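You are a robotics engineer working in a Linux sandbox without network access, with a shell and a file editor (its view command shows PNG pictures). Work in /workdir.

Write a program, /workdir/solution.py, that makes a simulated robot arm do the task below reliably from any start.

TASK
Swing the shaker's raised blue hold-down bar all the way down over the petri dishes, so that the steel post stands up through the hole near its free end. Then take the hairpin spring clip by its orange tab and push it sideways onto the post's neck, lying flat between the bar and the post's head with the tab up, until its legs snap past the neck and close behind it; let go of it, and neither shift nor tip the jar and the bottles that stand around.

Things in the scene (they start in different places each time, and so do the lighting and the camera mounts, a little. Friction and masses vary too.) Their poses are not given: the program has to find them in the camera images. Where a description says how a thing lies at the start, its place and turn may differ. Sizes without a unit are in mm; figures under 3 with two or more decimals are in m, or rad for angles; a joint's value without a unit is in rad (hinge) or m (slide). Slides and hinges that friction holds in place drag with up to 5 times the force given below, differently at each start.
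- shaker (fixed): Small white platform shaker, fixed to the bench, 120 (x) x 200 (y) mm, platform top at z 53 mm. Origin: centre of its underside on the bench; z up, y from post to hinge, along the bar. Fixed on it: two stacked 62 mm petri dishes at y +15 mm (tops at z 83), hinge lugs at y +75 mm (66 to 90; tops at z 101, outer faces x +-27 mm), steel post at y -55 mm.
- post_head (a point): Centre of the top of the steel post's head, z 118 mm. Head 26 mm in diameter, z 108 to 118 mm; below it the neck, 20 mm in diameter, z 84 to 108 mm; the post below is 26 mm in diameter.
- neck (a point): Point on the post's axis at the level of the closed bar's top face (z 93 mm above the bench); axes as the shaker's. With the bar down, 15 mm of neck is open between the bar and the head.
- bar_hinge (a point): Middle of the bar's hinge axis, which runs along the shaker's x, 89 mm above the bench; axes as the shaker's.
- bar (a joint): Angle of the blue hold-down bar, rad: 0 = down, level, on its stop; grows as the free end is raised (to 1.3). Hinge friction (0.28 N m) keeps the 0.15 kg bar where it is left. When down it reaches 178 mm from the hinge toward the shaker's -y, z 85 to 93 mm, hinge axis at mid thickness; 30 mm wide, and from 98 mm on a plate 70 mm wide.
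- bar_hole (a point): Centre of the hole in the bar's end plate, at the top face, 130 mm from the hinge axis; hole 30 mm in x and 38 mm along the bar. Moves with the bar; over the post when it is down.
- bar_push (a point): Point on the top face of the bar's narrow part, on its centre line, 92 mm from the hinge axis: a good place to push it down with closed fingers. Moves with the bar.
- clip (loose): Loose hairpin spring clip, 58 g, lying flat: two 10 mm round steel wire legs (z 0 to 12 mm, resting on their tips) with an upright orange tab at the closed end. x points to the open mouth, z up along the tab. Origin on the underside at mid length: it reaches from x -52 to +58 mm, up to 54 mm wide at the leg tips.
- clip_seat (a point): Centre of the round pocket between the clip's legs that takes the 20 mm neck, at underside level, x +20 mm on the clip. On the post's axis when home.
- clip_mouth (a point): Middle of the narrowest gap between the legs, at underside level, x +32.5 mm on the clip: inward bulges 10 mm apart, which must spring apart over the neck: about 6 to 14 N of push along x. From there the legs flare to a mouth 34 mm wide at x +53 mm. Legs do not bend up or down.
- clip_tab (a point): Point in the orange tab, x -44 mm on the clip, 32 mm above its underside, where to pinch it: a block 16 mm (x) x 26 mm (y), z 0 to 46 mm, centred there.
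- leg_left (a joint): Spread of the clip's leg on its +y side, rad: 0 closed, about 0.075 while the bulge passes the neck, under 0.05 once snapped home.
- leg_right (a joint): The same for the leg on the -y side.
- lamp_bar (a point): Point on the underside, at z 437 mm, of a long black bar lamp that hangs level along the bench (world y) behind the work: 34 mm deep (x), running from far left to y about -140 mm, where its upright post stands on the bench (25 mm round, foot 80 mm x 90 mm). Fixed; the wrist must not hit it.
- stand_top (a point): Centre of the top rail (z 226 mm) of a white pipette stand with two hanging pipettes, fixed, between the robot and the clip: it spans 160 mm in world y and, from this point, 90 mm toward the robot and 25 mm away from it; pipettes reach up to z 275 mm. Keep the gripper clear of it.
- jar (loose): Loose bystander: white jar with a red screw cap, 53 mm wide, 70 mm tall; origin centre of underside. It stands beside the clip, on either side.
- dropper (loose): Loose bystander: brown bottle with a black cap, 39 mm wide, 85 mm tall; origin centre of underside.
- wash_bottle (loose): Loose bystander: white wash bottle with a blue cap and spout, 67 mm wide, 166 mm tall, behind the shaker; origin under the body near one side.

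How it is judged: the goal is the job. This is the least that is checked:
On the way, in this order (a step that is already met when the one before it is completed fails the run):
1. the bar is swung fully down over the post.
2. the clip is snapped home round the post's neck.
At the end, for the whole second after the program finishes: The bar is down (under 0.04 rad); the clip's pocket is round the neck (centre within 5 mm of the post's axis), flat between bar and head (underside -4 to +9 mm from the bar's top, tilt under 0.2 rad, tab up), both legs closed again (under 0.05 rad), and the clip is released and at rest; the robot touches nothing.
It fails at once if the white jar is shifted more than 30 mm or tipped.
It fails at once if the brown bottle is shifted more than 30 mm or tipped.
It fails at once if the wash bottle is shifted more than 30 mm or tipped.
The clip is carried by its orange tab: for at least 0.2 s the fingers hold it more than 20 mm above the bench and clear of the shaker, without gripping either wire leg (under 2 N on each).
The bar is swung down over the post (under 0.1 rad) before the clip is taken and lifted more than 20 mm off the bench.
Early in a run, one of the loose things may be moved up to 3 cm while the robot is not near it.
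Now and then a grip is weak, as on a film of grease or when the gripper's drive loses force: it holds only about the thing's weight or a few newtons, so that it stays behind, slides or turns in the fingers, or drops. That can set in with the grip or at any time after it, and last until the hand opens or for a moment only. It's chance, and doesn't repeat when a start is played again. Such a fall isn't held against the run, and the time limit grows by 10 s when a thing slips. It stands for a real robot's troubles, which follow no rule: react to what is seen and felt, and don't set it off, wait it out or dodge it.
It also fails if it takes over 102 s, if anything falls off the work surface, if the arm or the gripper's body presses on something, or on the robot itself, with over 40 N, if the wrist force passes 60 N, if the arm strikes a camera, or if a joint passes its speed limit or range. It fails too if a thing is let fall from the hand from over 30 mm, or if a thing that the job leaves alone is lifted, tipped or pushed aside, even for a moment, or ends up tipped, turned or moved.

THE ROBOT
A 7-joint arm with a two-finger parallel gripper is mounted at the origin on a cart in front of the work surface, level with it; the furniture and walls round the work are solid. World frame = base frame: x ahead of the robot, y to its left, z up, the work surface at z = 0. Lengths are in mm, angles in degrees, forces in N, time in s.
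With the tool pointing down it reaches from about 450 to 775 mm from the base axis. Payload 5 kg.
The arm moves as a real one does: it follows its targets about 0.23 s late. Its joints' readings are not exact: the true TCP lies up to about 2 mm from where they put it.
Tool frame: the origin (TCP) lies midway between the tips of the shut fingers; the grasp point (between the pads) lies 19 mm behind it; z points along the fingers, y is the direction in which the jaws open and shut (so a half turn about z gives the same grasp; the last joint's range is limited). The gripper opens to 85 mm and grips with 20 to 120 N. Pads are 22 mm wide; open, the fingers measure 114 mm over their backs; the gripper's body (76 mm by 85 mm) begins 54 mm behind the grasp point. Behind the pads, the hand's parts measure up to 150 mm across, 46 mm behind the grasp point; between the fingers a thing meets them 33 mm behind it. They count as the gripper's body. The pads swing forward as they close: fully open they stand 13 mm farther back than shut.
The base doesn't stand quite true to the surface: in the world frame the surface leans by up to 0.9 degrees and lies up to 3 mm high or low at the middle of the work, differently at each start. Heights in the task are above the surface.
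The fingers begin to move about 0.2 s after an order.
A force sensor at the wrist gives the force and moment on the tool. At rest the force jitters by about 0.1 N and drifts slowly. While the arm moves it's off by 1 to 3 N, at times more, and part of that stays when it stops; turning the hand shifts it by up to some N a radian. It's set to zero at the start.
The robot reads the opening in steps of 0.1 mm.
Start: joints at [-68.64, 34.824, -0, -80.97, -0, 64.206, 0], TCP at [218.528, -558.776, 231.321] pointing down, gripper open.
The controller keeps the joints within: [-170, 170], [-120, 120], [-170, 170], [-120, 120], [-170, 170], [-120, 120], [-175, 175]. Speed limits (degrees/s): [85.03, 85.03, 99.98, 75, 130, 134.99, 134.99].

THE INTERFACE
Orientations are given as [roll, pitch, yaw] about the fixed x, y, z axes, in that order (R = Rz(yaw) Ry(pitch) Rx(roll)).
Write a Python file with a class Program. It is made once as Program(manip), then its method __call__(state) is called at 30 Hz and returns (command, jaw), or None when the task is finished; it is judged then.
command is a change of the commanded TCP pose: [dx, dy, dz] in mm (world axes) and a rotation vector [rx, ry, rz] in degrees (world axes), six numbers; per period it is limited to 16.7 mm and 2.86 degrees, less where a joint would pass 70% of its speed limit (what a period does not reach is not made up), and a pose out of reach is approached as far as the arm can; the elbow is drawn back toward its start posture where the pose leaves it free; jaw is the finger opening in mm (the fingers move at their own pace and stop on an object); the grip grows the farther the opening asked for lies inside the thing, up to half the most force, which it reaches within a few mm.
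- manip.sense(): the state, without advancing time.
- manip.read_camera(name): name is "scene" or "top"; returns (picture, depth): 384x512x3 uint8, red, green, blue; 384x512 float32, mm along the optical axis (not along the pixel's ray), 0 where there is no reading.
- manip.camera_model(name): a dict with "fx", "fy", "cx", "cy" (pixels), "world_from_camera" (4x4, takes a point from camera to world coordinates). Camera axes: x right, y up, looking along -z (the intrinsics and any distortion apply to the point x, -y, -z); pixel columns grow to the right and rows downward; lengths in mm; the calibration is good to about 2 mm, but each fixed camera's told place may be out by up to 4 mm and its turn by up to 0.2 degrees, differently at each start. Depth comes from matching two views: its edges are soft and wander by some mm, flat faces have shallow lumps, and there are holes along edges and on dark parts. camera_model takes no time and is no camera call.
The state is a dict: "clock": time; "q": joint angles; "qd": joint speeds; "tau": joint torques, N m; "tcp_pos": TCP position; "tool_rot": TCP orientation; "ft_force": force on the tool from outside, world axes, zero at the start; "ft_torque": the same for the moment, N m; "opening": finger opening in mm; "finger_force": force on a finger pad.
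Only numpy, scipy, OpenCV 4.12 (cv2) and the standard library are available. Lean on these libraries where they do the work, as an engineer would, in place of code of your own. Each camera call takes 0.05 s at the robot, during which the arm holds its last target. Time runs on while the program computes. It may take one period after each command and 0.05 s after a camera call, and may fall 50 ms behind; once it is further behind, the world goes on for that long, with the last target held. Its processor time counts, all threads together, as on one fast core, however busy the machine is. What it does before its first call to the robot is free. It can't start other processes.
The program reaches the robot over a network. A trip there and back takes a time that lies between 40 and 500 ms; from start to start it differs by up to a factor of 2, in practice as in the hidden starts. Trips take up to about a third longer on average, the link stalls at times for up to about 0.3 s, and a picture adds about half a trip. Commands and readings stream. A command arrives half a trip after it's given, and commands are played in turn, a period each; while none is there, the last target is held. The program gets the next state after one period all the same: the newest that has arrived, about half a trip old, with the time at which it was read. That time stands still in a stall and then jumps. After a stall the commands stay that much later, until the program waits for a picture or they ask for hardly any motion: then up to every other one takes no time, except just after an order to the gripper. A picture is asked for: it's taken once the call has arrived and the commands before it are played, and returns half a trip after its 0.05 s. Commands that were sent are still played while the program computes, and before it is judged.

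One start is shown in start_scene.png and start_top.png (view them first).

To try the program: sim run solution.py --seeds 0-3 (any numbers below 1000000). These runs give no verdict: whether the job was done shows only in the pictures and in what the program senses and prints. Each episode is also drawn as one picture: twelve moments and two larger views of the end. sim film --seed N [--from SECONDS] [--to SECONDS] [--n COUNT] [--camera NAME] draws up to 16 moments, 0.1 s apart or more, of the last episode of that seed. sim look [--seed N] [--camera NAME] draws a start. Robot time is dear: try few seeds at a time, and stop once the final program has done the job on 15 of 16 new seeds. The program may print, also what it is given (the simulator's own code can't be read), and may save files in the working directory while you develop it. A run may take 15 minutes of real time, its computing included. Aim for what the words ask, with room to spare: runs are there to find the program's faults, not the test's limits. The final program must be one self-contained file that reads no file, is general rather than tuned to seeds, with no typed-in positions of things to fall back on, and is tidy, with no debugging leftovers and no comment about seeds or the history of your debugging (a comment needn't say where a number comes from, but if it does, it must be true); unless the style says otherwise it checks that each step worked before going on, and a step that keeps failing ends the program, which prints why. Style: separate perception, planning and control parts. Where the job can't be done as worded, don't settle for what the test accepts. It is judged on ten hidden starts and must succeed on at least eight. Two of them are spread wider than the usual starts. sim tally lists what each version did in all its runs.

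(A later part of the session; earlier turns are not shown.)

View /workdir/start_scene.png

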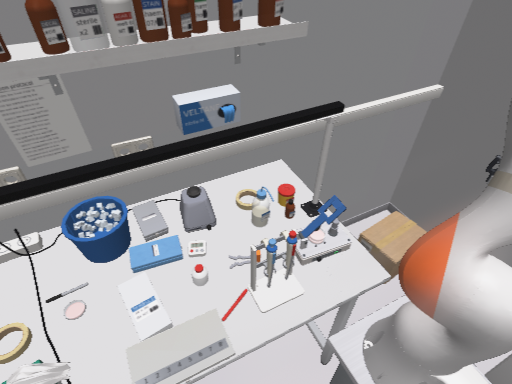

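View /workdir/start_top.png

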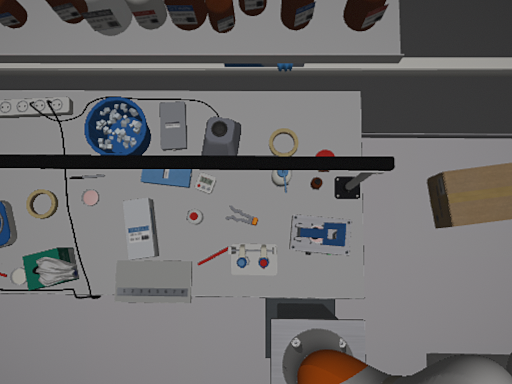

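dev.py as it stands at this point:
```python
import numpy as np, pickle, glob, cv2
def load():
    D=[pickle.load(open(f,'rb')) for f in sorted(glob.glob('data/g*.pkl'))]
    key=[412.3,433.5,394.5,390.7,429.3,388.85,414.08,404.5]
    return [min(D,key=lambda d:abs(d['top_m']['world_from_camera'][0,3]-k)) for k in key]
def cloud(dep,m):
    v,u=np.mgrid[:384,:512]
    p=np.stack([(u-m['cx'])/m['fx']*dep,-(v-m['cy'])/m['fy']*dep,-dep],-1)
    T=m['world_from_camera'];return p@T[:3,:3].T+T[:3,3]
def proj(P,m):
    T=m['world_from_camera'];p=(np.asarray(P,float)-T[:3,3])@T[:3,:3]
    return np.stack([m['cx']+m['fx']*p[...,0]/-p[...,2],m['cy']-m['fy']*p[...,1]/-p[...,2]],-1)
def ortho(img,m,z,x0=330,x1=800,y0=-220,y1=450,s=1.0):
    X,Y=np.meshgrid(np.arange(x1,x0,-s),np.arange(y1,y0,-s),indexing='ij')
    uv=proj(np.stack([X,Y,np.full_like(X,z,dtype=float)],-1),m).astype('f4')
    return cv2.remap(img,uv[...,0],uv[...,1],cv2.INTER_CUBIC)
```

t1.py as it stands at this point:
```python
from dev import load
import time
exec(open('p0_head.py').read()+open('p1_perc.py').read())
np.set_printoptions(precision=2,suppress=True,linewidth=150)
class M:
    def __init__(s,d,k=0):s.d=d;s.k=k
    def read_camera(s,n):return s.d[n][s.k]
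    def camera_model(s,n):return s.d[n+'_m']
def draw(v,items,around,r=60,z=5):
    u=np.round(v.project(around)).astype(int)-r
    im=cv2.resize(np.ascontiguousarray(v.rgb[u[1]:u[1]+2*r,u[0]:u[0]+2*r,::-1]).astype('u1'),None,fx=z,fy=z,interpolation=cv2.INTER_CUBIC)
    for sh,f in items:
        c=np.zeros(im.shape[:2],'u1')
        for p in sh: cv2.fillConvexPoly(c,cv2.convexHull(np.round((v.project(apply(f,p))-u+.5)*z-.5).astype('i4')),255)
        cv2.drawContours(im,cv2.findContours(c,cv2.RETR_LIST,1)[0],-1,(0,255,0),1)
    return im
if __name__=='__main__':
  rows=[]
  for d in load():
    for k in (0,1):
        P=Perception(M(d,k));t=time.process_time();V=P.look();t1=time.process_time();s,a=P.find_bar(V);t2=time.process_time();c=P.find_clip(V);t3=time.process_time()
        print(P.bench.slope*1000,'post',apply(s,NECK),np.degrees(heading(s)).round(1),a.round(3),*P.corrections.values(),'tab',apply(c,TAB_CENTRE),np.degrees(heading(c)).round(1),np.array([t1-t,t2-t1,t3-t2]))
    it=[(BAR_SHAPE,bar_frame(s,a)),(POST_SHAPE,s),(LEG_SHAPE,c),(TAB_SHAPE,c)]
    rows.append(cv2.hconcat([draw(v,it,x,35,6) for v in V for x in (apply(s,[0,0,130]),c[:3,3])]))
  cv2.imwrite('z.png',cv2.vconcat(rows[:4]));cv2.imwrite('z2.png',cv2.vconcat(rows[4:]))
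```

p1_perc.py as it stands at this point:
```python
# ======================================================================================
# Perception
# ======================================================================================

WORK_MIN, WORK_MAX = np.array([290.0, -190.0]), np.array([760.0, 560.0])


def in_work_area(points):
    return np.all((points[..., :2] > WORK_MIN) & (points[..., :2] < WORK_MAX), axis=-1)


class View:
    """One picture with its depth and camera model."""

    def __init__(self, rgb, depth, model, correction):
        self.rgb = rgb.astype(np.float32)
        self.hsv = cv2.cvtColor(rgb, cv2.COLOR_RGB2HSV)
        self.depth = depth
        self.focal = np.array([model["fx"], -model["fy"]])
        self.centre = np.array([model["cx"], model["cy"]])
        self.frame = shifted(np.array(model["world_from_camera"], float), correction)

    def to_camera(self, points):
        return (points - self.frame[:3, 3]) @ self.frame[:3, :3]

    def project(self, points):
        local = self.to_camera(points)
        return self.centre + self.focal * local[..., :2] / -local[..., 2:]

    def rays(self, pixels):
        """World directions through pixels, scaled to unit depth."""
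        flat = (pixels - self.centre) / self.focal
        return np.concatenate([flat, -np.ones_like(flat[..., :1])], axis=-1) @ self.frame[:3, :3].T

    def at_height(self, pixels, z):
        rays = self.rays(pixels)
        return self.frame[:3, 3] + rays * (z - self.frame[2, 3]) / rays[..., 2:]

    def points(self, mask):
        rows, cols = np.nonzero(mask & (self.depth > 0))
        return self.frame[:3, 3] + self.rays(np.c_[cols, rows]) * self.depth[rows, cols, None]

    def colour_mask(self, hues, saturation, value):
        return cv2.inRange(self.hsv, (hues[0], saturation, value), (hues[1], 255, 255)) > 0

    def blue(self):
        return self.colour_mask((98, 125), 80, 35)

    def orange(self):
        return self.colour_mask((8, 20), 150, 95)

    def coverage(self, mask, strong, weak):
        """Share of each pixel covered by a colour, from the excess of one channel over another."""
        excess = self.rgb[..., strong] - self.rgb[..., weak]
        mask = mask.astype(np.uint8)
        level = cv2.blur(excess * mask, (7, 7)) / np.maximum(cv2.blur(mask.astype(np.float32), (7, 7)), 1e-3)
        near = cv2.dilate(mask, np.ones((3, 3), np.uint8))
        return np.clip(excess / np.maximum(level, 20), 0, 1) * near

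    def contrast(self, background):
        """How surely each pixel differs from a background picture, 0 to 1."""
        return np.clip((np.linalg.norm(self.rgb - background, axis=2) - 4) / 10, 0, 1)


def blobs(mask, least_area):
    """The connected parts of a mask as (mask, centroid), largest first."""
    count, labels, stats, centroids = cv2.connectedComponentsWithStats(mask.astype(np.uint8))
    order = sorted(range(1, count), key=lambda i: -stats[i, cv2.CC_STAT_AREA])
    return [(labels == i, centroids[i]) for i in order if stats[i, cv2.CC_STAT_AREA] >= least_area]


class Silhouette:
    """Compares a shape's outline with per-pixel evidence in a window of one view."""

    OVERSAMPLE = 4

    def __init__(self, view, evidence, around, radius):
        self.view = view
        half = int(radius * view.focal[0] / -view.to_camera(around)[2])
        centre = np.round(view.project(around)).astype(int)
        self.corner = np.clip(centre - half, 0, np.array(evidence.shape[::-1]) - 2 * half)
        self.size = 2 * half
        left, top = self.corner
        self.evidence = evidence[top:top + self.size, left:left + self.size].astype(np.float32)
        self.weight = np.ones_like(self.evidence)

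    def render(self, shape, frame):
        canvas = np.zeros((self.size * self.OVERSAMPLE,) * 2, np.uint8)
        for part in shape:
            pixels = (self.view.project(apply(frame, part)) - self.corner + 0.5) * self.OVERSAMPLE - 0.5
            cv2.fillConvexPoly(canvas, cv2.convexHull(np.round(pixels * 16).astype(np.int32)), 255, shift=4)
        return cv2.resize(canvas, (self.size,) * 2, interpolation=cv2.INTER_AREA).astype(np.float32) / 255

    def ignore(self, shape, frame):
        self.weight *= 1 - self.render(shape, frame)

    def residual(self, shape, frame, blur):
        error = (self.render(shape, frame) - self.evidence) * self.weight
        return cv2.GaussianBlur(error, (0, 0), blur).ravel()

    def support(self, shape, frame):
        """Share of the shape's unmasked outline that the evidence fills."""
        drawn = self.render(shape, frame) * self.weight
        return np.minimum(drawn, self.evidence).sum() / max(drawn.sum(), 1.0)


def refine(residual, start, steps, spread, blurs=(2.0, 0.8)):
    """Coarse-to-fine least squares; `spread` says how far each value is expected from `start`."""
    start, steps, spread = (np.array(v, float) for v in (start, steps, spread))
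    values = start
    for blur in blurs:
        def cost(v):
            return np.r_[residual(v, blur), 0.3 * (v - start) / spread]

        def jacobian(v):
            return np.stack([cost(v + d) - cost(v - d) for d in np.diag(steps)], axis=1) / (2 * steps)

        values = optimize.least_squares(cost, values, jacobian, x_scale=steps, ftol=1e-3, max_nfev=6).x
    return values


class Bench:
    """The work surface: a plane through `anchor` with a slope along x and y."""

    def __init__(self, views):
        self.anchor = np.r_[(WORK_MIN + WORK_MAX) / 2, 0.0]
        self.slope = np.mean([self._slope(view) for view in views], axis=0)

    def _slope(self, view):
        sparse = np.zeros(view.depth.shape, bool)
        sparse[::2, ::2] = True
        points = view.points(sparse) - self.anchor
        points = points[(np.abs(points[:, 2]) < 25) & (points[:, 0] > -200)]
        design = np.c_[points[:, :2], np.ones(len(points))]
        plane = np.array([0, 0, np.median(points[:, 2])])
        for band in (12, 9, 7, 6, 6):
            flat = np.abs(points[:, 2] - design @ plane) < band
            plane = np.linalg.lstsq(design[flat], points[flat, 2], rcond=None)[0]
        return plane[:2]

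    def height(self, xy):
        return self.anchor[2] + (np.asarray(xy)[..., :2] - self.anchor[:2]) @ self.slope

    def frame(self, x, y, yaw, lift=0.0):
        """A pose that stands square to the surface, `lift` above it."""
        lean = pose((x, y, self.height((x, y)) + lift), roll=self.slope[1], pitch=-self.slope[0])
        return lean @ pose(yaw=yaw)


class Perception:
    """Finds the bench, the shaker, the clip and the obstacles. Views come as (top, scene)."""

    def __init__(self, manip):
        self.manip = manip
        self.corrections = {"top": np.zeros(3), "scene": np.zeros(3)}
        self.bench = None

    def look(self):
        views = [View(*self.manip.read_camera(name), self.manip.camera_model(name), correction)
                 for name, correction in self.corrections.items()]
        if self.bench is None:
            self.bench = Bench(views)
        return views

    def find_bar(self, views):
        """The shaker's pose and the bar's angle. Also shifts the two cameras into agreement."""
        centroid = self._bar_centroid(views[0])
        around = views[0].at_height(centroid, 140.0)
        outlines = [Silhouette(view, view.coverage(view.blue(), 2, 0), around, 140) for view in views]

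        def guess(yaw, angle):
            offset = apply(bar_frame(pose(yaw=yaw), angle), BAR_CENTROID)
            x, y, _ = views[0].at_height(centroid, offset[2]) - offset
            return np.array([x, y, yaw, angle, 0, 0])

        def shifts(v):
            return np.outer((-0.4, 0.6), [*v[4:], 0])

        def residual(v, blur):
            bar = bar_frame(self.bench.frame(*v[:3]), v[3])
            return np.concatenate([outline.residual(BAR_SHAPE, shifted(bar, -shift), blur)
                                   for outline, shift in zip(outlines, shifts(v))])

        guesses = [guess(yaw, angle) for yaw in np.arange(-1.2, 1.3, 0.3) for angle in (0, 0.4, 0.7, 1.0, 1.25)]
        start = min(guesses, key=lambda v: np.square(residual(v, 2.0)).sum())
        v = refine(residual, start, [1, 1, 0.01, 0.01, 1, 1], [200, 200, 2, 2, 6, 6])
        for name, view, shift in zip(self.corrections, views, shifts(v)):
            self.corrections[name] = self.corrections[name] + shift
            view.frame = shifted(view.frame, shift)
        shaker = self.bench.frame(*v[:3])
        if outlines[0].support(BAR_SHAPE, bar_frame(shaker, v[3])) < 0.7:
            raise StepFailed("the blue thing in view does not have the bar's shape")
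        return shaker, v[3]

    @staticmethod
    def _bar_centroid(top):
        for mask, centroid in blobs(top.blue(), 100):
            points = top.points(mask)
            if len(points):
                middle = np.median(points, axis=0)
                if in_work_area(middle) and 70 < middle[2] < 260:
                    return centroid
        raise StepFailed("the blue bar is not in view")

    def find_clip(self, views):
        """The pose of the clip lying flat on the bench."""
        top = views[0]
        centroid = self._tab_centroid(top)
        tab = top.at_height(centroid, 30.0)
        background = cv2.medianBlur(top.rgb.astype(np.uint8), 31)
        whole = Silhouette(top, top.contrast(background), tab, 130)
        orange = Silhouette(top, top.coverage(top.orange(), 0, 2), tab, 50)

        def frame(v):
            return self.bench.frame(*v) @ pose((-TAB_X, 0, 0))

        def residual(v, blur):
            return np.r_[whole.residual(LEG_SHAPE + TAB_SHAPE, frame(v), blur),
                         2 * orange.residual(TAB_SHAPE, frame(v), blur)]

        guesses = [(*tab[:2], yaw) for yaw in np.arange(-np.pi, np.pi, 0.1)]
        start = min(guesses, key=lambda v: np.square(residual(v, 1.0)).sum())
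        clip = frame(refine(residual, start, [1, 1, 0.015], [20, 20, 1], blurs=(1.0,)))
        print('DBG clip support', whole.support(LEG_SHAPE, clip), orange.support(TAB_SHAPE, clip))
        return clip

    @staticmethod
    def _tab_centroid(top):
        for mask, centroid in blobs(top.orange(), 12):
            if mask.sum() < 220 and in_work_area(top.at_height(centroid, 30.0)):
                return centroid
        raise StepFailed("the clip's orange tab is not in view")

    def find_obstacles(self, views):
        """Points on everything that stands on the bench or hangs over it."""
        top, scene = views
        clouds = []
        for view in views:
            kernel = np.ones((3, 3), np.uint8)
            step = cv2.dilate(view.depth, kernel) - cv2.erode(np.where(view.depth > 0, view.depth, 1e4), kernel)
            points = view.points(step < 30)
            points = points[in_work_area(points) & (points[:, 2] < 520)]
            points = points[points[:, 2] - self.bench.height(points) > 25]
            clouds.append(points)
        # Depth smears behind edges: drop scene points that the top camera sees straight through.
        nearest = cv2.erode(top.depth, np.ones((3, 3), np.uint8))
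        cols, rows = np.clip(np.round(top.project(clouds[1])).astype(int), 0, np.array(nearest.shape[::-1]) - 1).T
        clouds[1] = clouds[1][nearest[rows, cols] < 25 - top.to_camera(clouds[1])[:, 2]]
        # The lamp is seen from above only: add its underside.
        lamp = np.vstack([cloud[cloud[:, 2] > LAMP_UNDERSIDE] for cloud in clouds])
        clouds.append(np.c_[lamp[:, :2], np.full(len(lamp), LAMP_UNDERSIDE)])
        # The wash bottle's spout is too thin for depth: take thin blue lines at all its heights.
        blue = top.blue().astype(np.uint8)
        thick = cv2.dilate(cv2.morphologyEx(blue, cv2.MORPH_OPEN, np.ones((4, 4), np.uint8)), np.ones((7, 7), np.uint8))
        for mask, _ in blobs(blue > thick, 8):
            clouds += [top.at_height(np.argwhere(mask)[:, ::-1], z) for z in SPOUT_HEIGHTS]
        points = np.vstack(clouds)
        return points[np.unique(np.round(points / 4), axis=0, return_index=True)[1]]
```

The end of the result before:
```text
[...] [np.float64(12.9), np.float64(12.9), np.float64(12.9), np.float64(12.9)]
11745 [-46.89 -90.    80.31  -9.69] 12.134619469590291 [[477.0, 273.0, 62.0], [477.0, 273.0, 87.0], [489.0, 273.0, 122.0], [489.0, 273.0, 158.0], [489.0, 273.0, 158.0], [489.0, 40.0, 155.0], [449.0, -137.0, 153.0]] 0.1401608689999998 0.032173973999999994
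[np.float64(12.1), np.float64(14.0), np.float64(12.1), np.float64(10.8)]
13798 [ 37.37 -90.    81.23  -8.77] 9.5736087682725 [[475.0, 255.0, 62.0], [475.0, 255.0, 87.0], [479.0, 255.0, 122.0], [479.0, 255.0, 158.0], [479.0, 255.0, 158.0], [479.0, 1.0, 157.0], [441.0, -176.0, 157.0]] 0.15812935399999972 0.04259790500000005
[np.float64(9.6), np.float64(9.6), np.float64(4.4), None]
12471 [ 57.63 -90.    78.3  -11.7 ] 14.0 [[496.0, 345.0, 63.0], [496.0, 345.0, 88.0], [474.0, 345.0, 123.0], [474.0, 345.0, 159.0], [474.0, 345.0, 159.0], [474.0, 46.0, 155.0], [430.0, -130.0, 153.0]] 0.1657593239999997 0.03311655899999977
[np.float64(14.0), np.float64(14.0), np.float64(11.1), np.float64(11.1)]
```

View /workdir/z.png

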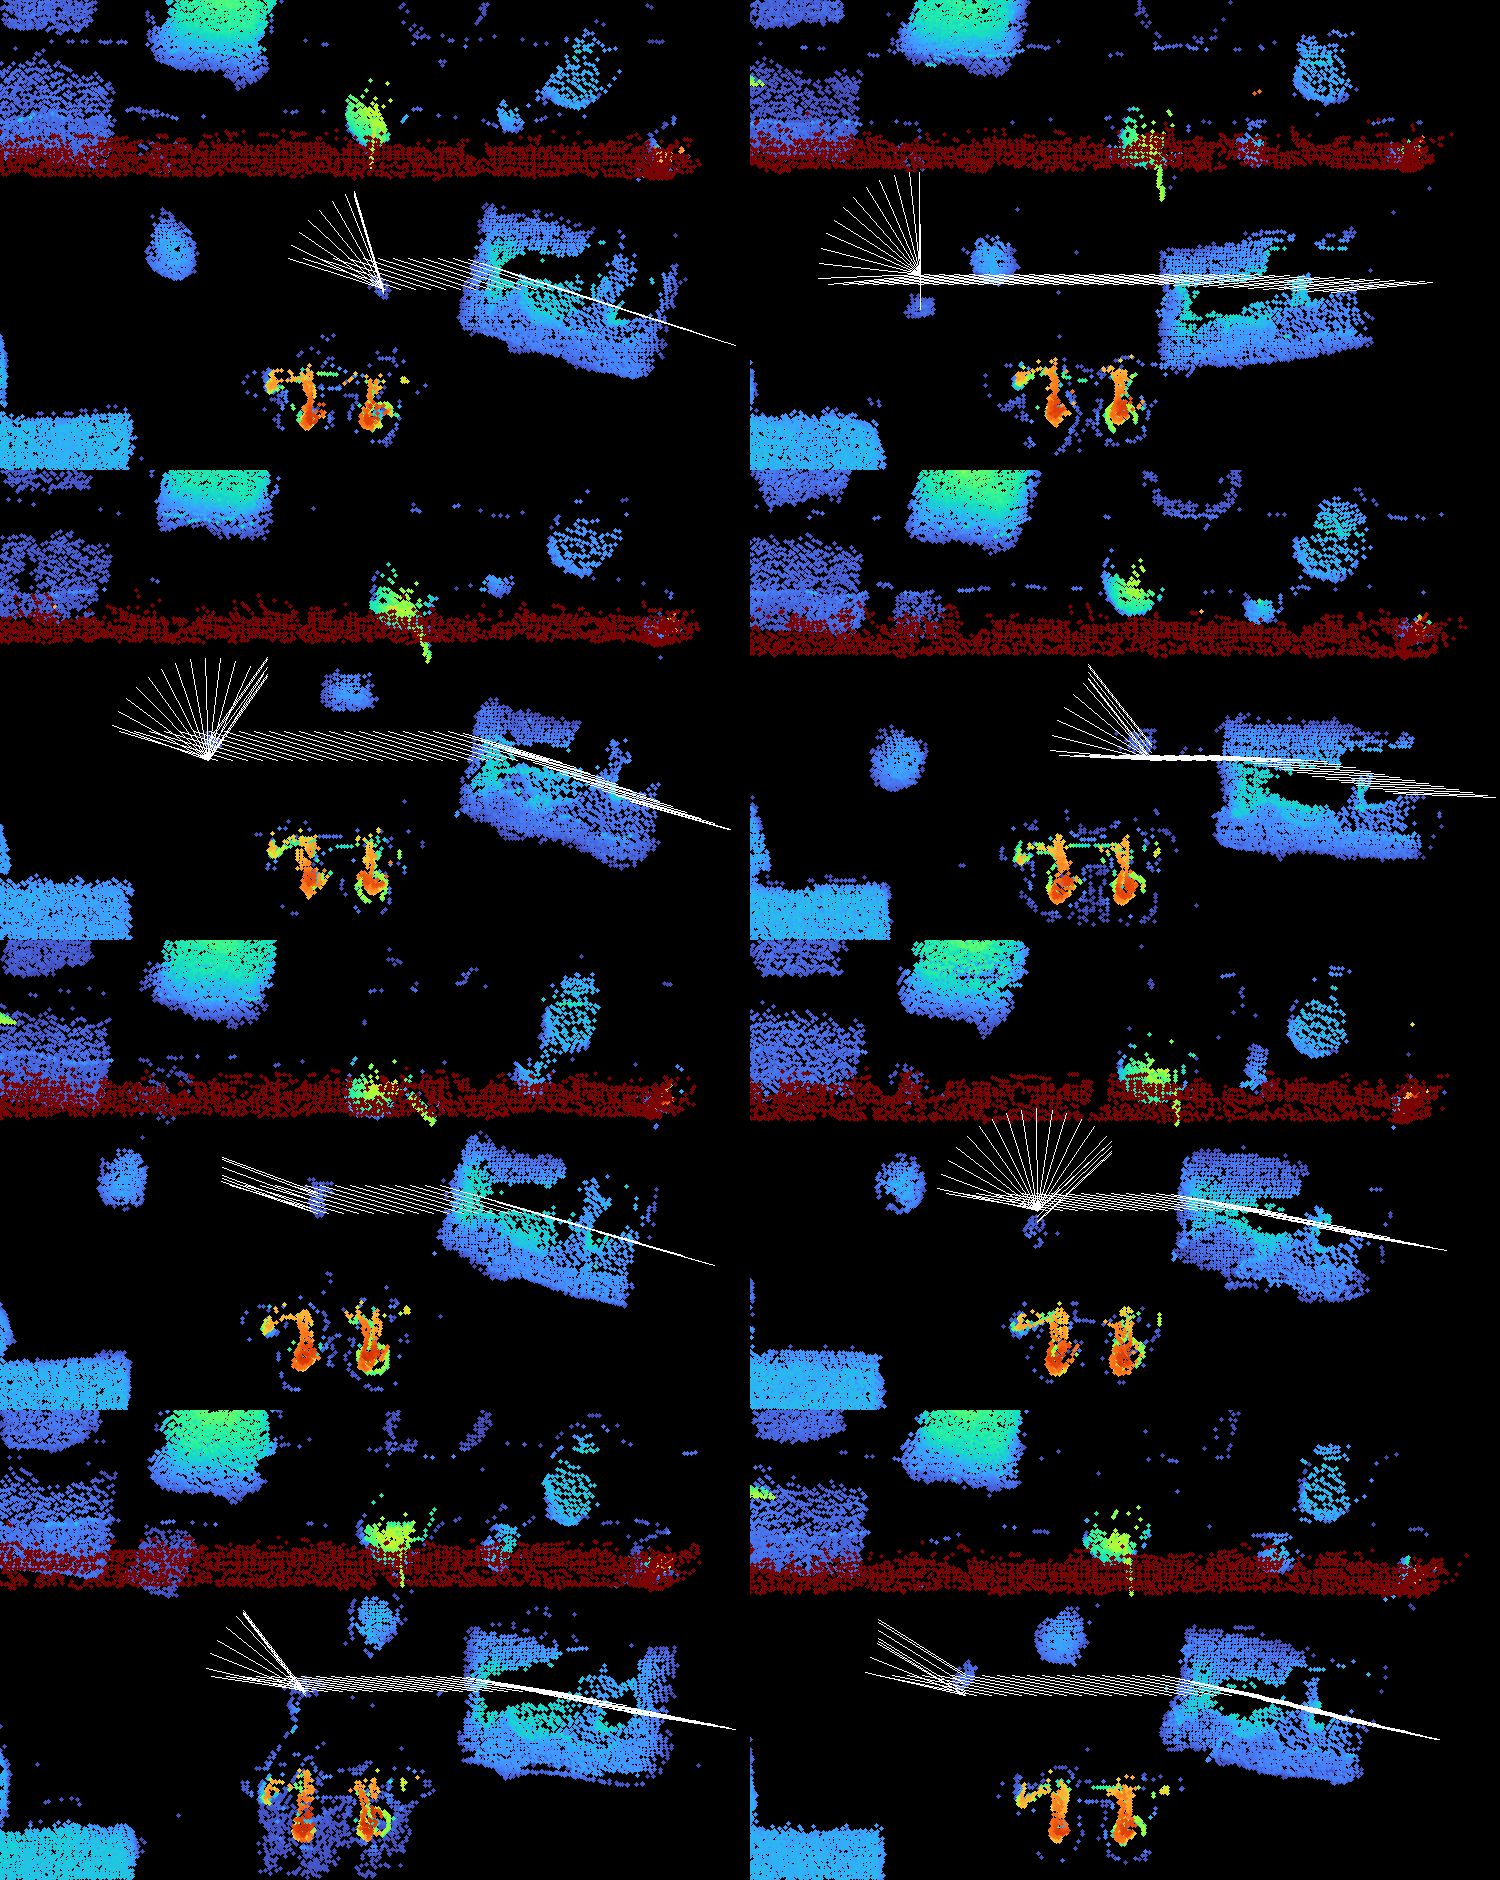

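```bash
cd /workdir; python3 - <<'E'
s=open('p1_perc.py').read()
s=s.replace("""            points = points[in_work_area(points) & (points[:, 2] < 520)]
            points = points[points[:, 2] - self.bench.height(points) > 25]
            clouds.append(points)
""","""            points = points[in_work_area(points) & (points[:, 2] < 520)]
            # Depth has a scale error: stretch the cloud until its bench lies on the bench.
            heights = points[:, 2] - self.bench.height(points)
            eye = view.frame[:3, 3]
            points = eye + (points - eye) * eye[2] / (eye[2] - np.median(heights[np.abs(heights) < 20]))
            clouds.append(points[points[:, 2] - self.bench.height(points) > 25])
""")
s=s.replace("""        points = np.vstack(clouds)
        return points[np.unique(np.round(points / 4), axis=0, return_index=True)[1]]
""","""        points = np.vstack(clouds)
        return points[np.isfinite(cKDTree(points).query(points, k=[4], distance_upper_bound=9)[0][:, 0])]
""")
open('p1_perc.py','w').write(s)
E
cat > p3_ctrl.py <<'E'
# ======================================================================================
# Control
# ======================================================================================

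PERIOD = 1 / 30
TRAVEL_SPEED = 230.0
TURN_SPEED = np.radians(60)


class Arm:
    """Motion primitives. Each is a generator that yields commands and is sent states."""

    def __init__(self, state):
        self.state = state
        self.target = self.tool
        self.jaw = state["opening"]

    @property
    def tool(self):
        return pose(self.state["tcp_pos"], *np.radians(self.state["tool_rot"]))

    @property
    def force(self):
        return np.array(self.state["ft_force"], float)

    def step(self, target):
        shift = target[:3, 3] - self.target[:3, 3]
        turn = Rotation.from_matrix(target[:3, :3] @ self.target[:3, :3].T).as_rotvec(degrees=True)
        self.target = target
        self.state = yield [*shift, *turn], self.jaw

    def hold(self, seconds):
        for _ in range(round(seconds / PERIOD)):
            yield from self.step(self.target)

    def follow(self, waypoints, speed=TRAVEL_SPEED, stop=None):
        """Move through the waypoints. Returns True if `stop` cut the move short."""
        for target in interpolate([self.target, *waypoints], speed * PERIOD, TURN_SPEED * PERIOD, smoothing=9):
            yield from self.step(target)
            if stop and stop():
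                return True
        return False

    def settle(self, timeout=2.0):
        """Wait until the arm has caught up with its target and stands still."""
        for _ in range(round(timeout / PERIOD)):
            yield from self.step(self.target)
            if np.linalg.norm(self.tool[:3, 3] - self.target[:3, 3]) < 0.6 and np.abs(self.state["qd"]).max() < 0.6:
                return True
        return False

    def go(self, waypoints, speed=TRAVEL_SPEED):
        yield from self.follow(waypoints, speed)
        ok = yield from self.settle()
        print('DBG go', round(self.state['clock'],2), ok, self.tool[:3,3]-self.target[:3,3], np.round(self.state['q']))

    def rest_force(self):
        readings = []
        for _ in range(5):
            yield from self.step(self.target)
            readings.append(self.force)
        return np.mean(readings, axis=0)


class Program:
    def __init__(self, manip):
        self.eyes = Perception(manip)
        self.arm = None
        self.script = None

    def __call__(self, state):
        try:
            if self.script is None:
                self.arm = Arm(state)
                self.script = self.run()
                return next(self.script)
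            return self.script.send(state)
        except StopIteration:
            return None

    def run(self):
        arm, eyes = self.arm, self.eyes
        shaker, angle = eyes.find_bar(eyes.look())
        arm.jaw = 0
        above = bar_push_pose(shaker, angle, 25)
        high = shifted(above, (0,0, max(apply(bar_frame(shaker, angle),(0,-178,4))[2]+30-above[2,3],0)))
        entry = lookout_pose(shaker); entry[2,3]=high[2,3]
        yield from arm.go([entry, high, above])
        f0 = yield from arm.rest_force()
        self.mark('push')
        yield from arm.follow([bar_push_pose(shaker, a) for a in np.linspace(angle, 0.07, 12)], 45)
        yield from arm.settle(1)
        self.mark('creep')
        yield from arm.follow([bar_push_pose(shaker, 0,-8)], 3, stop=lambda: arm.force[2]-f0[2]>25)
        yield from arm.hold(0.7)
        self.mark('up')
        up = bar_push_pose(shaker, 0, 55)
        yield from arm.go([up, lookout_pose(shaker)])
        views = eyes.look()
        shaker, angle = eyes.find_bar(views)
        print('angle', angle, apply(shaker, NECK))
        clip = eyes.find_clip(views)
        T = Planner(eyes.bench, eyes.find_obstacles(views), shaker, clip).plan()
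        self.note(T=T.__dict__ | {'grasp':T.grasp.__dict__}, shaker=shaker, clip=clip)
        g = T.grasp.tool_on_clip
        arm.jaw = T.grasp.opening
        yield from arm.go(T.path[::-1])
        yield from arm.go([clip @ g], 50)
        self.mark('grip')
        arm.jaw = 0
        yield from arm.hold(1.5)
        yield from arm.go(T.path[:1], 80)
        eyes.look()
        self.mark('carry')
        yield from arm.go(T.path[1:] + [T.home @ pose((-START_GAP,0,20)) @ g])
        eyes.look()
        yield from arm.go([T.home @ pose((-START_GAP,0,7)) @ g], 40)
        f0 = yield from arm.rest_force()
        self.mark('touch')
        yield from arm.follow([T.home @ pose((-START_GAP,0,-7)) @ g], 3, stop=lambda: arm.force[2]-f0[2]>2)
        z = arm.tool[2,3]
        yield from arm.hold(0.7)
        yield from arm.go([shifted(arm.target,(0,0,z+1.5-arm.target[2,3]))], 10)
        eyes.look()
        f0 = yield from arm.rest_force()
        self.mark('insert')
        yield from arm.follow([shifted(arm.target, T.home[:3,0]*(START_GAP+4))], 10, stop=lambda: np.linalg.norm(arm.force-f0)>25)
        yield from arm.hold(1)
        self.mark('release')
        arm.jaw = T.grasp.opening
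        yield from arm.hold(1.2)
        yield from arm.go([shifted(arm.target,(0,0,50)), lookout_pose(shaker)],100)
        eyes.look()
E
cat > p9_log.py <<'E'


import pickle, time
np.set_printoptions(precision=2, suppress=True, linewidth=170)
_Base = Program
class Program(_Base):
    def __init__(s, m):
        s.L = {'st': [], 'marks': [], 'looks': [], 'notes': []}
        s.name = None
        super().__init__(m)
        look = s.eyes.look
        def logged(*a, **k):
            v = look(*a, **k)
            if s.name is None:
                s.name = '/workdir/data/r_%d_%.0f.pkl' % (time.time(), v[0].frame[0, 3] * 10); print(s.name)
            s.L['looks'].append(dict(i=len(s.L['st']), tool=s.arm.tool, st=s.arm.state, bench=dict(anchor=s.eyes.bench.anchor.copy(), slope=s.eyes.bench.slope), views=[(x.rgb.astype('u1'), x.depth, x.frame.copy(), x.focal, x.centre) for x in v]))
            return v
        s.eyes.look = logged
    def mark(s, n):
        s.L['marks'].append((n, len(s.L['st'])))
    def note(s, **k):
        s.L['notes'].append(k)
    def __call__(s, st):
        try:
            r = super().__call__(st)
        except Exception:
            import traceback; print(traceback.format_exc()); r = None
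        s.L['st'].append((st['clock'], *st['tcp_pos'], *s.arm.target[:3, 3], *st['ft_force'], *st['ft_torque'], st['opening'], st['finger_force'], s.arm.jaw, *st['tool_rot']))
        if r is None:
            pickle.dump(s.L, open(s.name, 'wb'))
        return r
E
cat p0_head.py p1_perc.py p2_plan.py p3_ctrl.py p9_log.py > trial.py; time sim run trial.py --seeds 0-1; ls pics
```

```text
seed 0: stopped at 11.90 s: the force at the wrist passed 60 N (11.9 s, 0.11 s of it while the program computed)
  peaks (forces smoothed over 0.04 s; joint_speed as a share of its limit): {'wrist_N': 60.61, 'joint_speed': 0.57}
  printed:
    /workdir/data/r_1799221210_4123.pkl
    DBG go 5.99 True [ 0.   -0.02  0.45] [   5.   26.   -0. -104.   -3.   51.  115.]
seed 1: stopped at 12.66 s: the force at the wrist passed 60 N (12.66 s, 0.11 s of it while the program computed)
  peaks (forces smoothed over 0.04 s; joint_speed as a share of its limit): {'wrist_N': 60.63, 'joint_speed': 0.58}
  printed:
    /workdir/data/r_1799221209_4335.pkl
    DBG go 6.47 True [ 0. -0.  0.] [   7.   25.    3. -108.   -1.   48.   95.]
seed 0 drawn, picture: /workdir/pics/film_10_0.png
seed 1 drawn, picture: /workdir/pics/film_10_1.png
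2 run
film_10_0.png
film_10_1.png

real	0m53.972s
user	0m0.062s
sys	0m0.022s
```

```bash
cd /workdir; python3 - <<'E'
s=open('p9_log.py').read()
s=s.replace("""        if r is None:
            pickle.dump(s.L, open(s.name, 'wb'))
""","""        if s.name:
            with open(s.name, 'ab') as f:
                for k in s.L:
                    for x in s.L[k][s.done.get(k, 0):]: pickle.dump((k, x), f)
                    s.done[k] = len(s.L[k])
""").replace("s.name = None\n","s.name = None; s.done = {}\n",1)
open('p9_log.py','w').write(s)
s=open('p3_ctrl.py').read()
s=s.replace("3, stop=lambda: arm.force[2]-f0[2]>25)\n        yield from arm.hold(0.7)","1.5, stop=lambda: arm.force[2]-f0[2]>20)")
open('p3_ctrl.py','w').write(s)
E
cat >> dev.py <<'E'
def log(f):
    L={'st':[],'marks':[],'looks':[],'notes':[]}
    with open(f,'rb') as h:
        while True:
            try:k,x=pickle.load(h)
            except Exception:break
            L[k].append(x)
    L['st']=np.array(L['st']);return L
def show(L,a,b=None,n=3):
    np.set_printoptions(precision=2,suppress=True,linewidth=200)
    i=[m[1] for m in L['marks'] if m[0]==a][0];j=[m[1] for m in L['marks'] if m[0]==b and m[1]>i] or [len(L['st'])]
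    for r in L['st'][i:j[0]:n]: print(' '.join('%7.2f'%x for x in r[:16]))
E
cat p0_head.py p1_perc.py p2_plan.py p3_ctrl.py p9_log.py > trial.py; sim run trial.py --seeds 0; python3 -c "
from dev import *
L=log(sorted(glob.glob('data/r_*'))[-1]);show(L,'push','grip',4)" | head -90
```

View /workdir/pics/film_10_1.png

```text
seed 0: ran (20.17 s, 0.51 s of it while the program computed)
  peaks (forces smoothed over 0.04 s; joint_speed as a share of its limit): {'wrist_N': 41.02, 'joint_speed': 0.57}
  printed:
    /workdir/data/r_1799221269_4123.pkl
    DBG go 5.97 True [-0.   -0.02  0.45] [   5.   26.   -0. -104.   -3.   51.  115.]
    DBG go 17.2 False [-0.01  0.01 -0.01] [ -35.   29.   10. -102.   -7.   49.  -22.]
    angle -0.03743598665515257 [452.34 -65.16  90.52]
    DBG clip support 0.9118533 0.6967243
    Traceback (most recent call last):
      File "/workdir/trial.py", line 710, in __call__
        r = super().__call__(st)
      File "/workdir/trial.py", line 630, in __call__
        return self.script.send(state)
               ~~~~~~~~~~~~~~~~^^^^^^^
      File "/workdir/trial.py", line 655, in run
        T = Planner(eyes.bench, eyes.find_obstacles(views), shaker, clip).plan()
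      File "/workdir/trial.py", line 493, in plan
        raise StepFailed("there is no clear way to take the clip to the post")
    program.StepFailed: there is no clear way to take the clip to the post
seed 0 drawn, picture: /workdir/pics/film_11_0.png
1 run
   6.13  480.72   31.79  178.59  480.72   31.80  178.47    2.31   -1.26   -0.48    0.02   -0.10    0.01    0.00    0.00    0.00
   6.26  480.72   31.80  178.51  480.33   30.61  177.36    2.39   -1.26   -0.44    0.02   -0.11    0.01    0.00    0.00    0.00
   6.37  480.72   31.80  178.48  479.32   27.52  174.50    2.40   -1.25   -0.41    0.02   -0.11    0.01    0.00    0.00    0.00
   6.53  480.72   31.80  178.47  477.92   23.24  170.54    2.43   -1.28   -0.32    0.02   -0.10    0.01    0.00    0.00    0.00
   6.67  480.66   31.56  178.26  476.51   18.95  166.58    2.43   -1.06   -0.15    0.02   -0.10    0.01    0.00    0.00    0.00
   6.80  480.35   30.59  177.34  475.09   14.61  162.69    2.09   -1.06   -0.19    0.03   -0.10    0.01    0.00    0.00    0.00
   6.94  479.49   27.95  174.88  473.66   10.24  158.86    2.30   -1.07    0.05    0.02   -0.10    0.01    0.00    0.00    0.00
   7.08  478.32   24.36  171.57  472.29    6.05  154.82    2.28   -1.16    0.04    0.02   -0.10    0.01    0.00    0.00    0.00
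   7.19  477.13   20.86  168.29  471.02    2.20  150.41    2.43   -0.83   -0.05    0.03   -0.10    0.01    0.00    0.00    0.00
   7.34  475.61   16.16  164.00  469.84   -1.38  145.74    2.84   -1.48   -0.21    0.00   -0.09   -0.00    0.00    0.00    0.00
   7.47  474.36   12.19  160.44  468.76   -4.66  140.85    2.48   -0.32    3.53    0.10   -0.13    0.02   -0.00    1.61    0.00
   7.58  473.35    8.90  157.45  467.77   -7.66  135.75    3.30   -0.08    2.95    0.18   -0.24    0.01   -0.00    1.70    0.00
   7.72  472.01    4.57  152.92  466.87  -10.34  130.47    3.43    0.18    2.55    0.21   -0.38    0.01   -0.00    1.66    0.00
   7.88  470.78    0.46  147.94  466.08  -12.70  125.02    4.90    0.14    2.96    0.17   -0.61    0.02    0.00    1.62    0.00
   8.02  469.65   -3.16  142.90  465.40  -14.73  119.42    5.07   -0.79    2.81    0.10   -0.71    0.02    0.00    1.59    0.00
   8.15  468.67   -6.24  137.91  464.82  -16.43  113.70    5.28   -0.49    2.41    0.16   -0.81    0.02    0.00    1.55    0.00
   8.27  467.88   -8.70  133.38  464.36  -17.79  107.88    5.70    0.03    2.29    0.22   -0.82    0.02    0.00    1.54    0.00
   8.42  466.91  -11.50  127.34  464.01  -18.78  102.19    5.24    0.19    2.43    0.28   -0.78    0.02    0.00    1.49    0.00
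   8.54  466.21  -13.53  122.16  463.83  -19.29   98.63    5.46    0.63    2.12    0.33   -0.74    0.02    0.00    1.47    0.00
   8.68  465.56  -15.37  116.50  463.78  -19.41   97.68    5.19    0.31    2.05    0.35   -0.69    0.01    0.00    1.44    0.00
   8.81  465.01  -16.88  110.74  463.78  -19.41   97.68    5.00    0.80    2.01    0.38   -0.63    0.01    0.00    1.43    0.00
   8.94  464.57  -18.02  105.26  463.78  -19.41   97.68    4.02    0.46    2.15    0.39   -0.55    0.00    0.00    1.39    0.00
   9.04  464.31  -18.61  102.02  463.78  -19.41   97.68    3.99    0.48    2.39    0.39   -0.51   -0.00    0.00    1.35    0.00
   9.17  464.12  -19.01   99.54  463.78  -19.41   97.68    4.10    0.79    2.27    0.40   -0.46    0.01    0.00    1.31    0.00
   9.32  464.03  -19.20   98.30  463.78  -19.41   97.68    3.89    0.95    2.59    0.41   -0.41    0.01    0.00    1.29    0.00
   9.45  464.01  -19.25   97.97  463.78  -19.41   97.65    3.85    1.01    2.46    0.44   -0.41    0.01    0.00    1.28    0.00
   9.60  464.01  -19.27   97.84  463.78  -19.42   97.53    3.94    0.99    2.52    0.45   -0.41    0.00    0.00    1.27    0.00
   9.75  464.01  -19.27   97.79  463.78  -19.42   97.33    3.78    0.89    2.50    0.46   -0.41    0.00    0.00    1.27    0.00
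   9.86  464.01  -19.27   97.78  463.77  -19.43   97.13    3.73    1.00    2.42    0.46   -0.41    0.01    0.00    1.27    0.00
  10.01  464.01  -19.28   97.72  463.77  -19.43   96.93    3.79    0.89    2.52    0.45   -0.41    0.00    0.00    1.28    0.00
  10.14  464.00  -19.28   97.61  463.77  -19.44   96.73    3.79    1.02    2.55    0.44   -0.40   -0.00    0.00    1.28    0.00
  10.24  464.00  -19.29   97.49  463.77  -19.44   96.53    3.82    0.85    2.63    0.43   -0.41    0.01    0.00    1.28    0.00
  10.42  464.00  -19.30   97.25  463.76  -19.44   96.33    3.79    0.72    2.69    0.40   -0.40   -0.00    0.00    1.28    0.00
  10.54  463.99  -19.31   97.06  463.76  -19.45   96.13    3.90    0.70    2.57    0.39   -0.39    0.01    0.00    1.29    0.00
  10.66  463.99  -19.32   96.88  463.76  -19.45   95.93    4.01    0.46    2.69    0.36   -0.40    0.01    0.00    1.29    0.00
  10.79  463.99  -19.33   96.68  463.76  -19.46   95.73    3.66    0.47    2.69    0.35   -0.39    0.01    0.00    1.29    0.00
  10.94  463.99  -19.34   96.48  463.76  -19.46   95.53    3.80    0.45    2.68    0.34   -0.38    0.00    0.00    1.29    0.00
  11.06  463.98  -19.35   96.30  463.75  -19.47   95.33    3.87    0.38    2.61    0.32   -0.39    0.00    0.00    1.29    0.00
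  11.21  463.98  -19.36   96.08  463.75  -19.47   95.13    3.63    0.43    2.46    0.31   -0.38    0.01    0.00    1.30    0.00
  11.35  463.97  -19.36   95.86  463.75  -19.48   94.93    3.48    0.29    2.39    0.29   -0.37    0.01    0.00    1.30    0.00
  11.44  463.97  -19.37   95.72  463.75  -19.48   94.73    3.53    0.16    2.39    0.28   -0.37    0.00    0.00    1.30    0.00
  11.60  463.97  -19.38   95.49  463.74  -19.49   94.53    3.47    0.22    2.51    0.27   -0.37    0.00    0.00    1.30    0.00
  11.72  463.97  -19.39   95.30  463.74  -19.49   94.33    3.63    0.14    2.60    0.26   -0.37    0.01    0.00    1.31    0.00
  11.87  463.97  -19.39   95.10  463.74  -19.50   94.13    3.53    0.03    2.49    0.25   -0.37    0.01    0.00    1.31    0.00
  12.02  463.96  -19.40   94.86  463.74  -19.50   93.93    3.82   -0.02    2.29    0.24   -0.38    0.00    0.00    1.31    0.00
  12.12  463.96  -19.41   94.69  463.73  -19.50   93.73    3.90   -0.07    2.45    0.24   -0.39    0.00    0.00    1.32    0.00
  12.24  463.96  -19.41   94.52  463.73  -19.51   93.53    3.80    0.10    2.39    0.23   -0.38    0.01    0.00    1.32    0.00
  12.42  463.96  -19.42   94.26  463.73  -19.51   93.33    3.54    0.18    2.39    0.23   -0.38    0.01    0.00    1.33    0.00
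  12.55  463.96  -19.42   94.07  463.73  -19.52   93.13    3.74    0.16    3.07    0.24   -0.40    0.01    0.00    1.59    0.00
  12.68  463.99  -19.43   93.96  463.72  -19.52   92.93    2.14    0.16   10.75    0.26   -0.03    0.01    0.00    5.42    0.00
  12.76  464.01  -19.43   93.91  463.72  -19.53   92.73    1.19    0.19   15.22    0.27    0.18    0.01    0.00    7.59    0.00
  12.93  464.04  -19.44   93.80  463.72  -19.57   95.24   -0.86    0.27   24.23    0.30    0.63    0.01    0.00   12.14    0.00
  13.07  464.06  -19.45   93.71  463.71  -19.82  110.57   -2.29    0.22   31.54    0.33    0.99    0.02    0.00   15.82    0.00
  13.20  464.09  -19.45   93.63  463.52  -22.91  133.65   -3.74    0.28   37.92    0.36    1.31    0.02    0.00   18.96    0.00
  13.31  464.09  -19.45   93.60  462.88  -32.80  146.30   -4.37    0.25   39.91    0.37    1.45    0.02    0.00   20.04    0.00
  13.48  463.66  -19.59   97.37  461.88  -48.13  148.53    1.68   -0.95   -0.78   -0.05   -0.07   -0.00    0.00    0.00    0.00
  13.57  463.69  -19.73  104.49  460.84  -63.87  149.98    2.42   -1.33   -1.51   -0.05   -0.08    0.00    0.00    0.00    0.00
  13.73  463.83  -22.38  123.55  459.81  -79.60  151.43    2.07   -0.49    0.40   -0.02   -0.09    0.00    0.00    0.00    0.00
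  13.88  463.43  -30.29  137.75  458.78  -95.34  152.88    1.56   -0.07    0.42    0.01   -0.08    0.00    0.00    0.00    0.00
  13.97  462.86  -38.36  142.99  457.75 -111.07  154.33    1.10   -0.40    1.48   -0.02   -0.06   -0.01    0.00    0.00    0.00
  14.15  461.51  -57.91  148.28  456.72 -126.80  155.79    1.09    0.74   -0.04   -0.01   -0.05   -0.00    0.00    0.00    0.00
  14.25  460.75  -69.37  149.94  455.68 -142.54  157.24    1.32   -0.23   -0.33   -0.00   -0.04   -0.00    0.00    0.00    0.00
  14.41  459.53  -87.84  152.00  454.65 -158.27  158.69    1.08   -0.31   -0.16   -0.01   -0.02   -0.00    0.00    0.00    0.00
  14.53  458.57 -102.53  153.44  453.62 -174.01  160.14   -0.05    0.52    0.26   -0.00    0.01   -0.00    0.00    0.00    0.00
  14.68  457.41 -120.21  155.10  452.59 -189.74  161.59   -1.22    0.24    0.02    0.00    0.05    0.00    0.00    0.00    0.00
  14.81  456.46 -134.95  156.48  451.56 -205.48  163.04   -1.29    0.82    0.85    0.01    0.05    0.01    0.00    0.00    0.00
  14.94  455.44 -150.68  157.94  450.56 -220.70  164.45   -2.67   -0.40   -0.18    0.00    0.07    0.01    0.00    0.00    0.00
  15.04  454.67 -162.47  159.03  449.94 -230.15  165.32   -3.30   -0.33   -0.09   -0.00    0.09    0.01    0.00    0.00    0.00
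  15.20  453.45 -181.15  160.76  449.77 -232.65  165.55   -2.91   -0.78   -0.21   -0.02    0.10    0.01    0.00    0.00    0.00
  15.35  452.29 -198.83  162.40  449.77 -232.65  165.55   -3.30   -1.41   -0.89   -0.04    0.13    0.03    0.00    0.00    0.00
  15.47  451.42 -211.80  163.59  449.77 -232.65  165.55   -4.17   -1.55   -0.11   -0.06    0.15    0.03    0.00    0.00    0.00
  15.57  450.71 -221.34  164.48  449.77 -232.65  165.55   -4.33   -2.76    0.26   -0.09    0.13    0.04    0.00    0.00    0.00
  15.74  450.06 -229.25  165.21  449.77 -232.65  165.55   -3.80   -2.00    0.17   -0.07    0.15    0.04    0.00    0.00    0.00
  15.88  449.87 -231.43  165.42  449.77 -232.65  165.55   -4.53   -1.78   -0.04   -0.06    0.16    0.03    0.00    0.00    0.00
  16.01  449.81 -232.24  165.50  449.77 -232.65  165.55   -4.61   -1.48    0.05   -0.05    0.15    0.04    0.00    0.00    0.00
  16.15  449.77 -232.51  165.52  449.77 -232.65  165.55   -4.50   -1.59   -0.23   -0.05    0.15    0.04    0.00    0.00    0.00
  16.27  449.77 -232.60  165.53  449.77 -232.65  165.55   -4.50   -1.61   -0.02   -0.05    0.15    0.04    0.00    0.00    0.00
  16.40  449.76 -232.63  165.53  449.77 -232.65  165.55   -4.68   -1.62   -0.06   -0.05    0.16    0.03    0.00    0.00    0.00
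  16.50  449.77 -232.64  165.54  449.77 -232.65  165.55   -4.53   -1.56   -0.15   -0.06    0.15    0.03    0.00    0.00    0.00
  16.68  449.76 -232.64  165.54  449.77 -232.65  165.55   -4.53   -1.54   -0.03   -0.05    0.16    0.05    0.00    0.00    0.00
  16.81  449.77 -232.64  165.54  449.77 -232.65  165.55   -4.66   -1.44   -0.13   -0.05    0.15    0.04    0.00    0.00    0.00
  16.92  449.77 -232.65  165.54  449.77 -232.65  165.55   -4.55   -1.58   -0.05   -0.06    0.16    0.04    0.00    0.00    0.00
  17.07  449.77 -232.64  165.54  449.77 -232.65  165.55   -4.58   -1.47   -0.13   -0.06    0.15    0.04    0.00    0.00    0.00
  17.20  449.77 -232.64  165.54  449.77 -232.65  165.55   -4.49   -1.68   -0.02   -0.05    0.15    0.04    0.00    0.00    0.00
```

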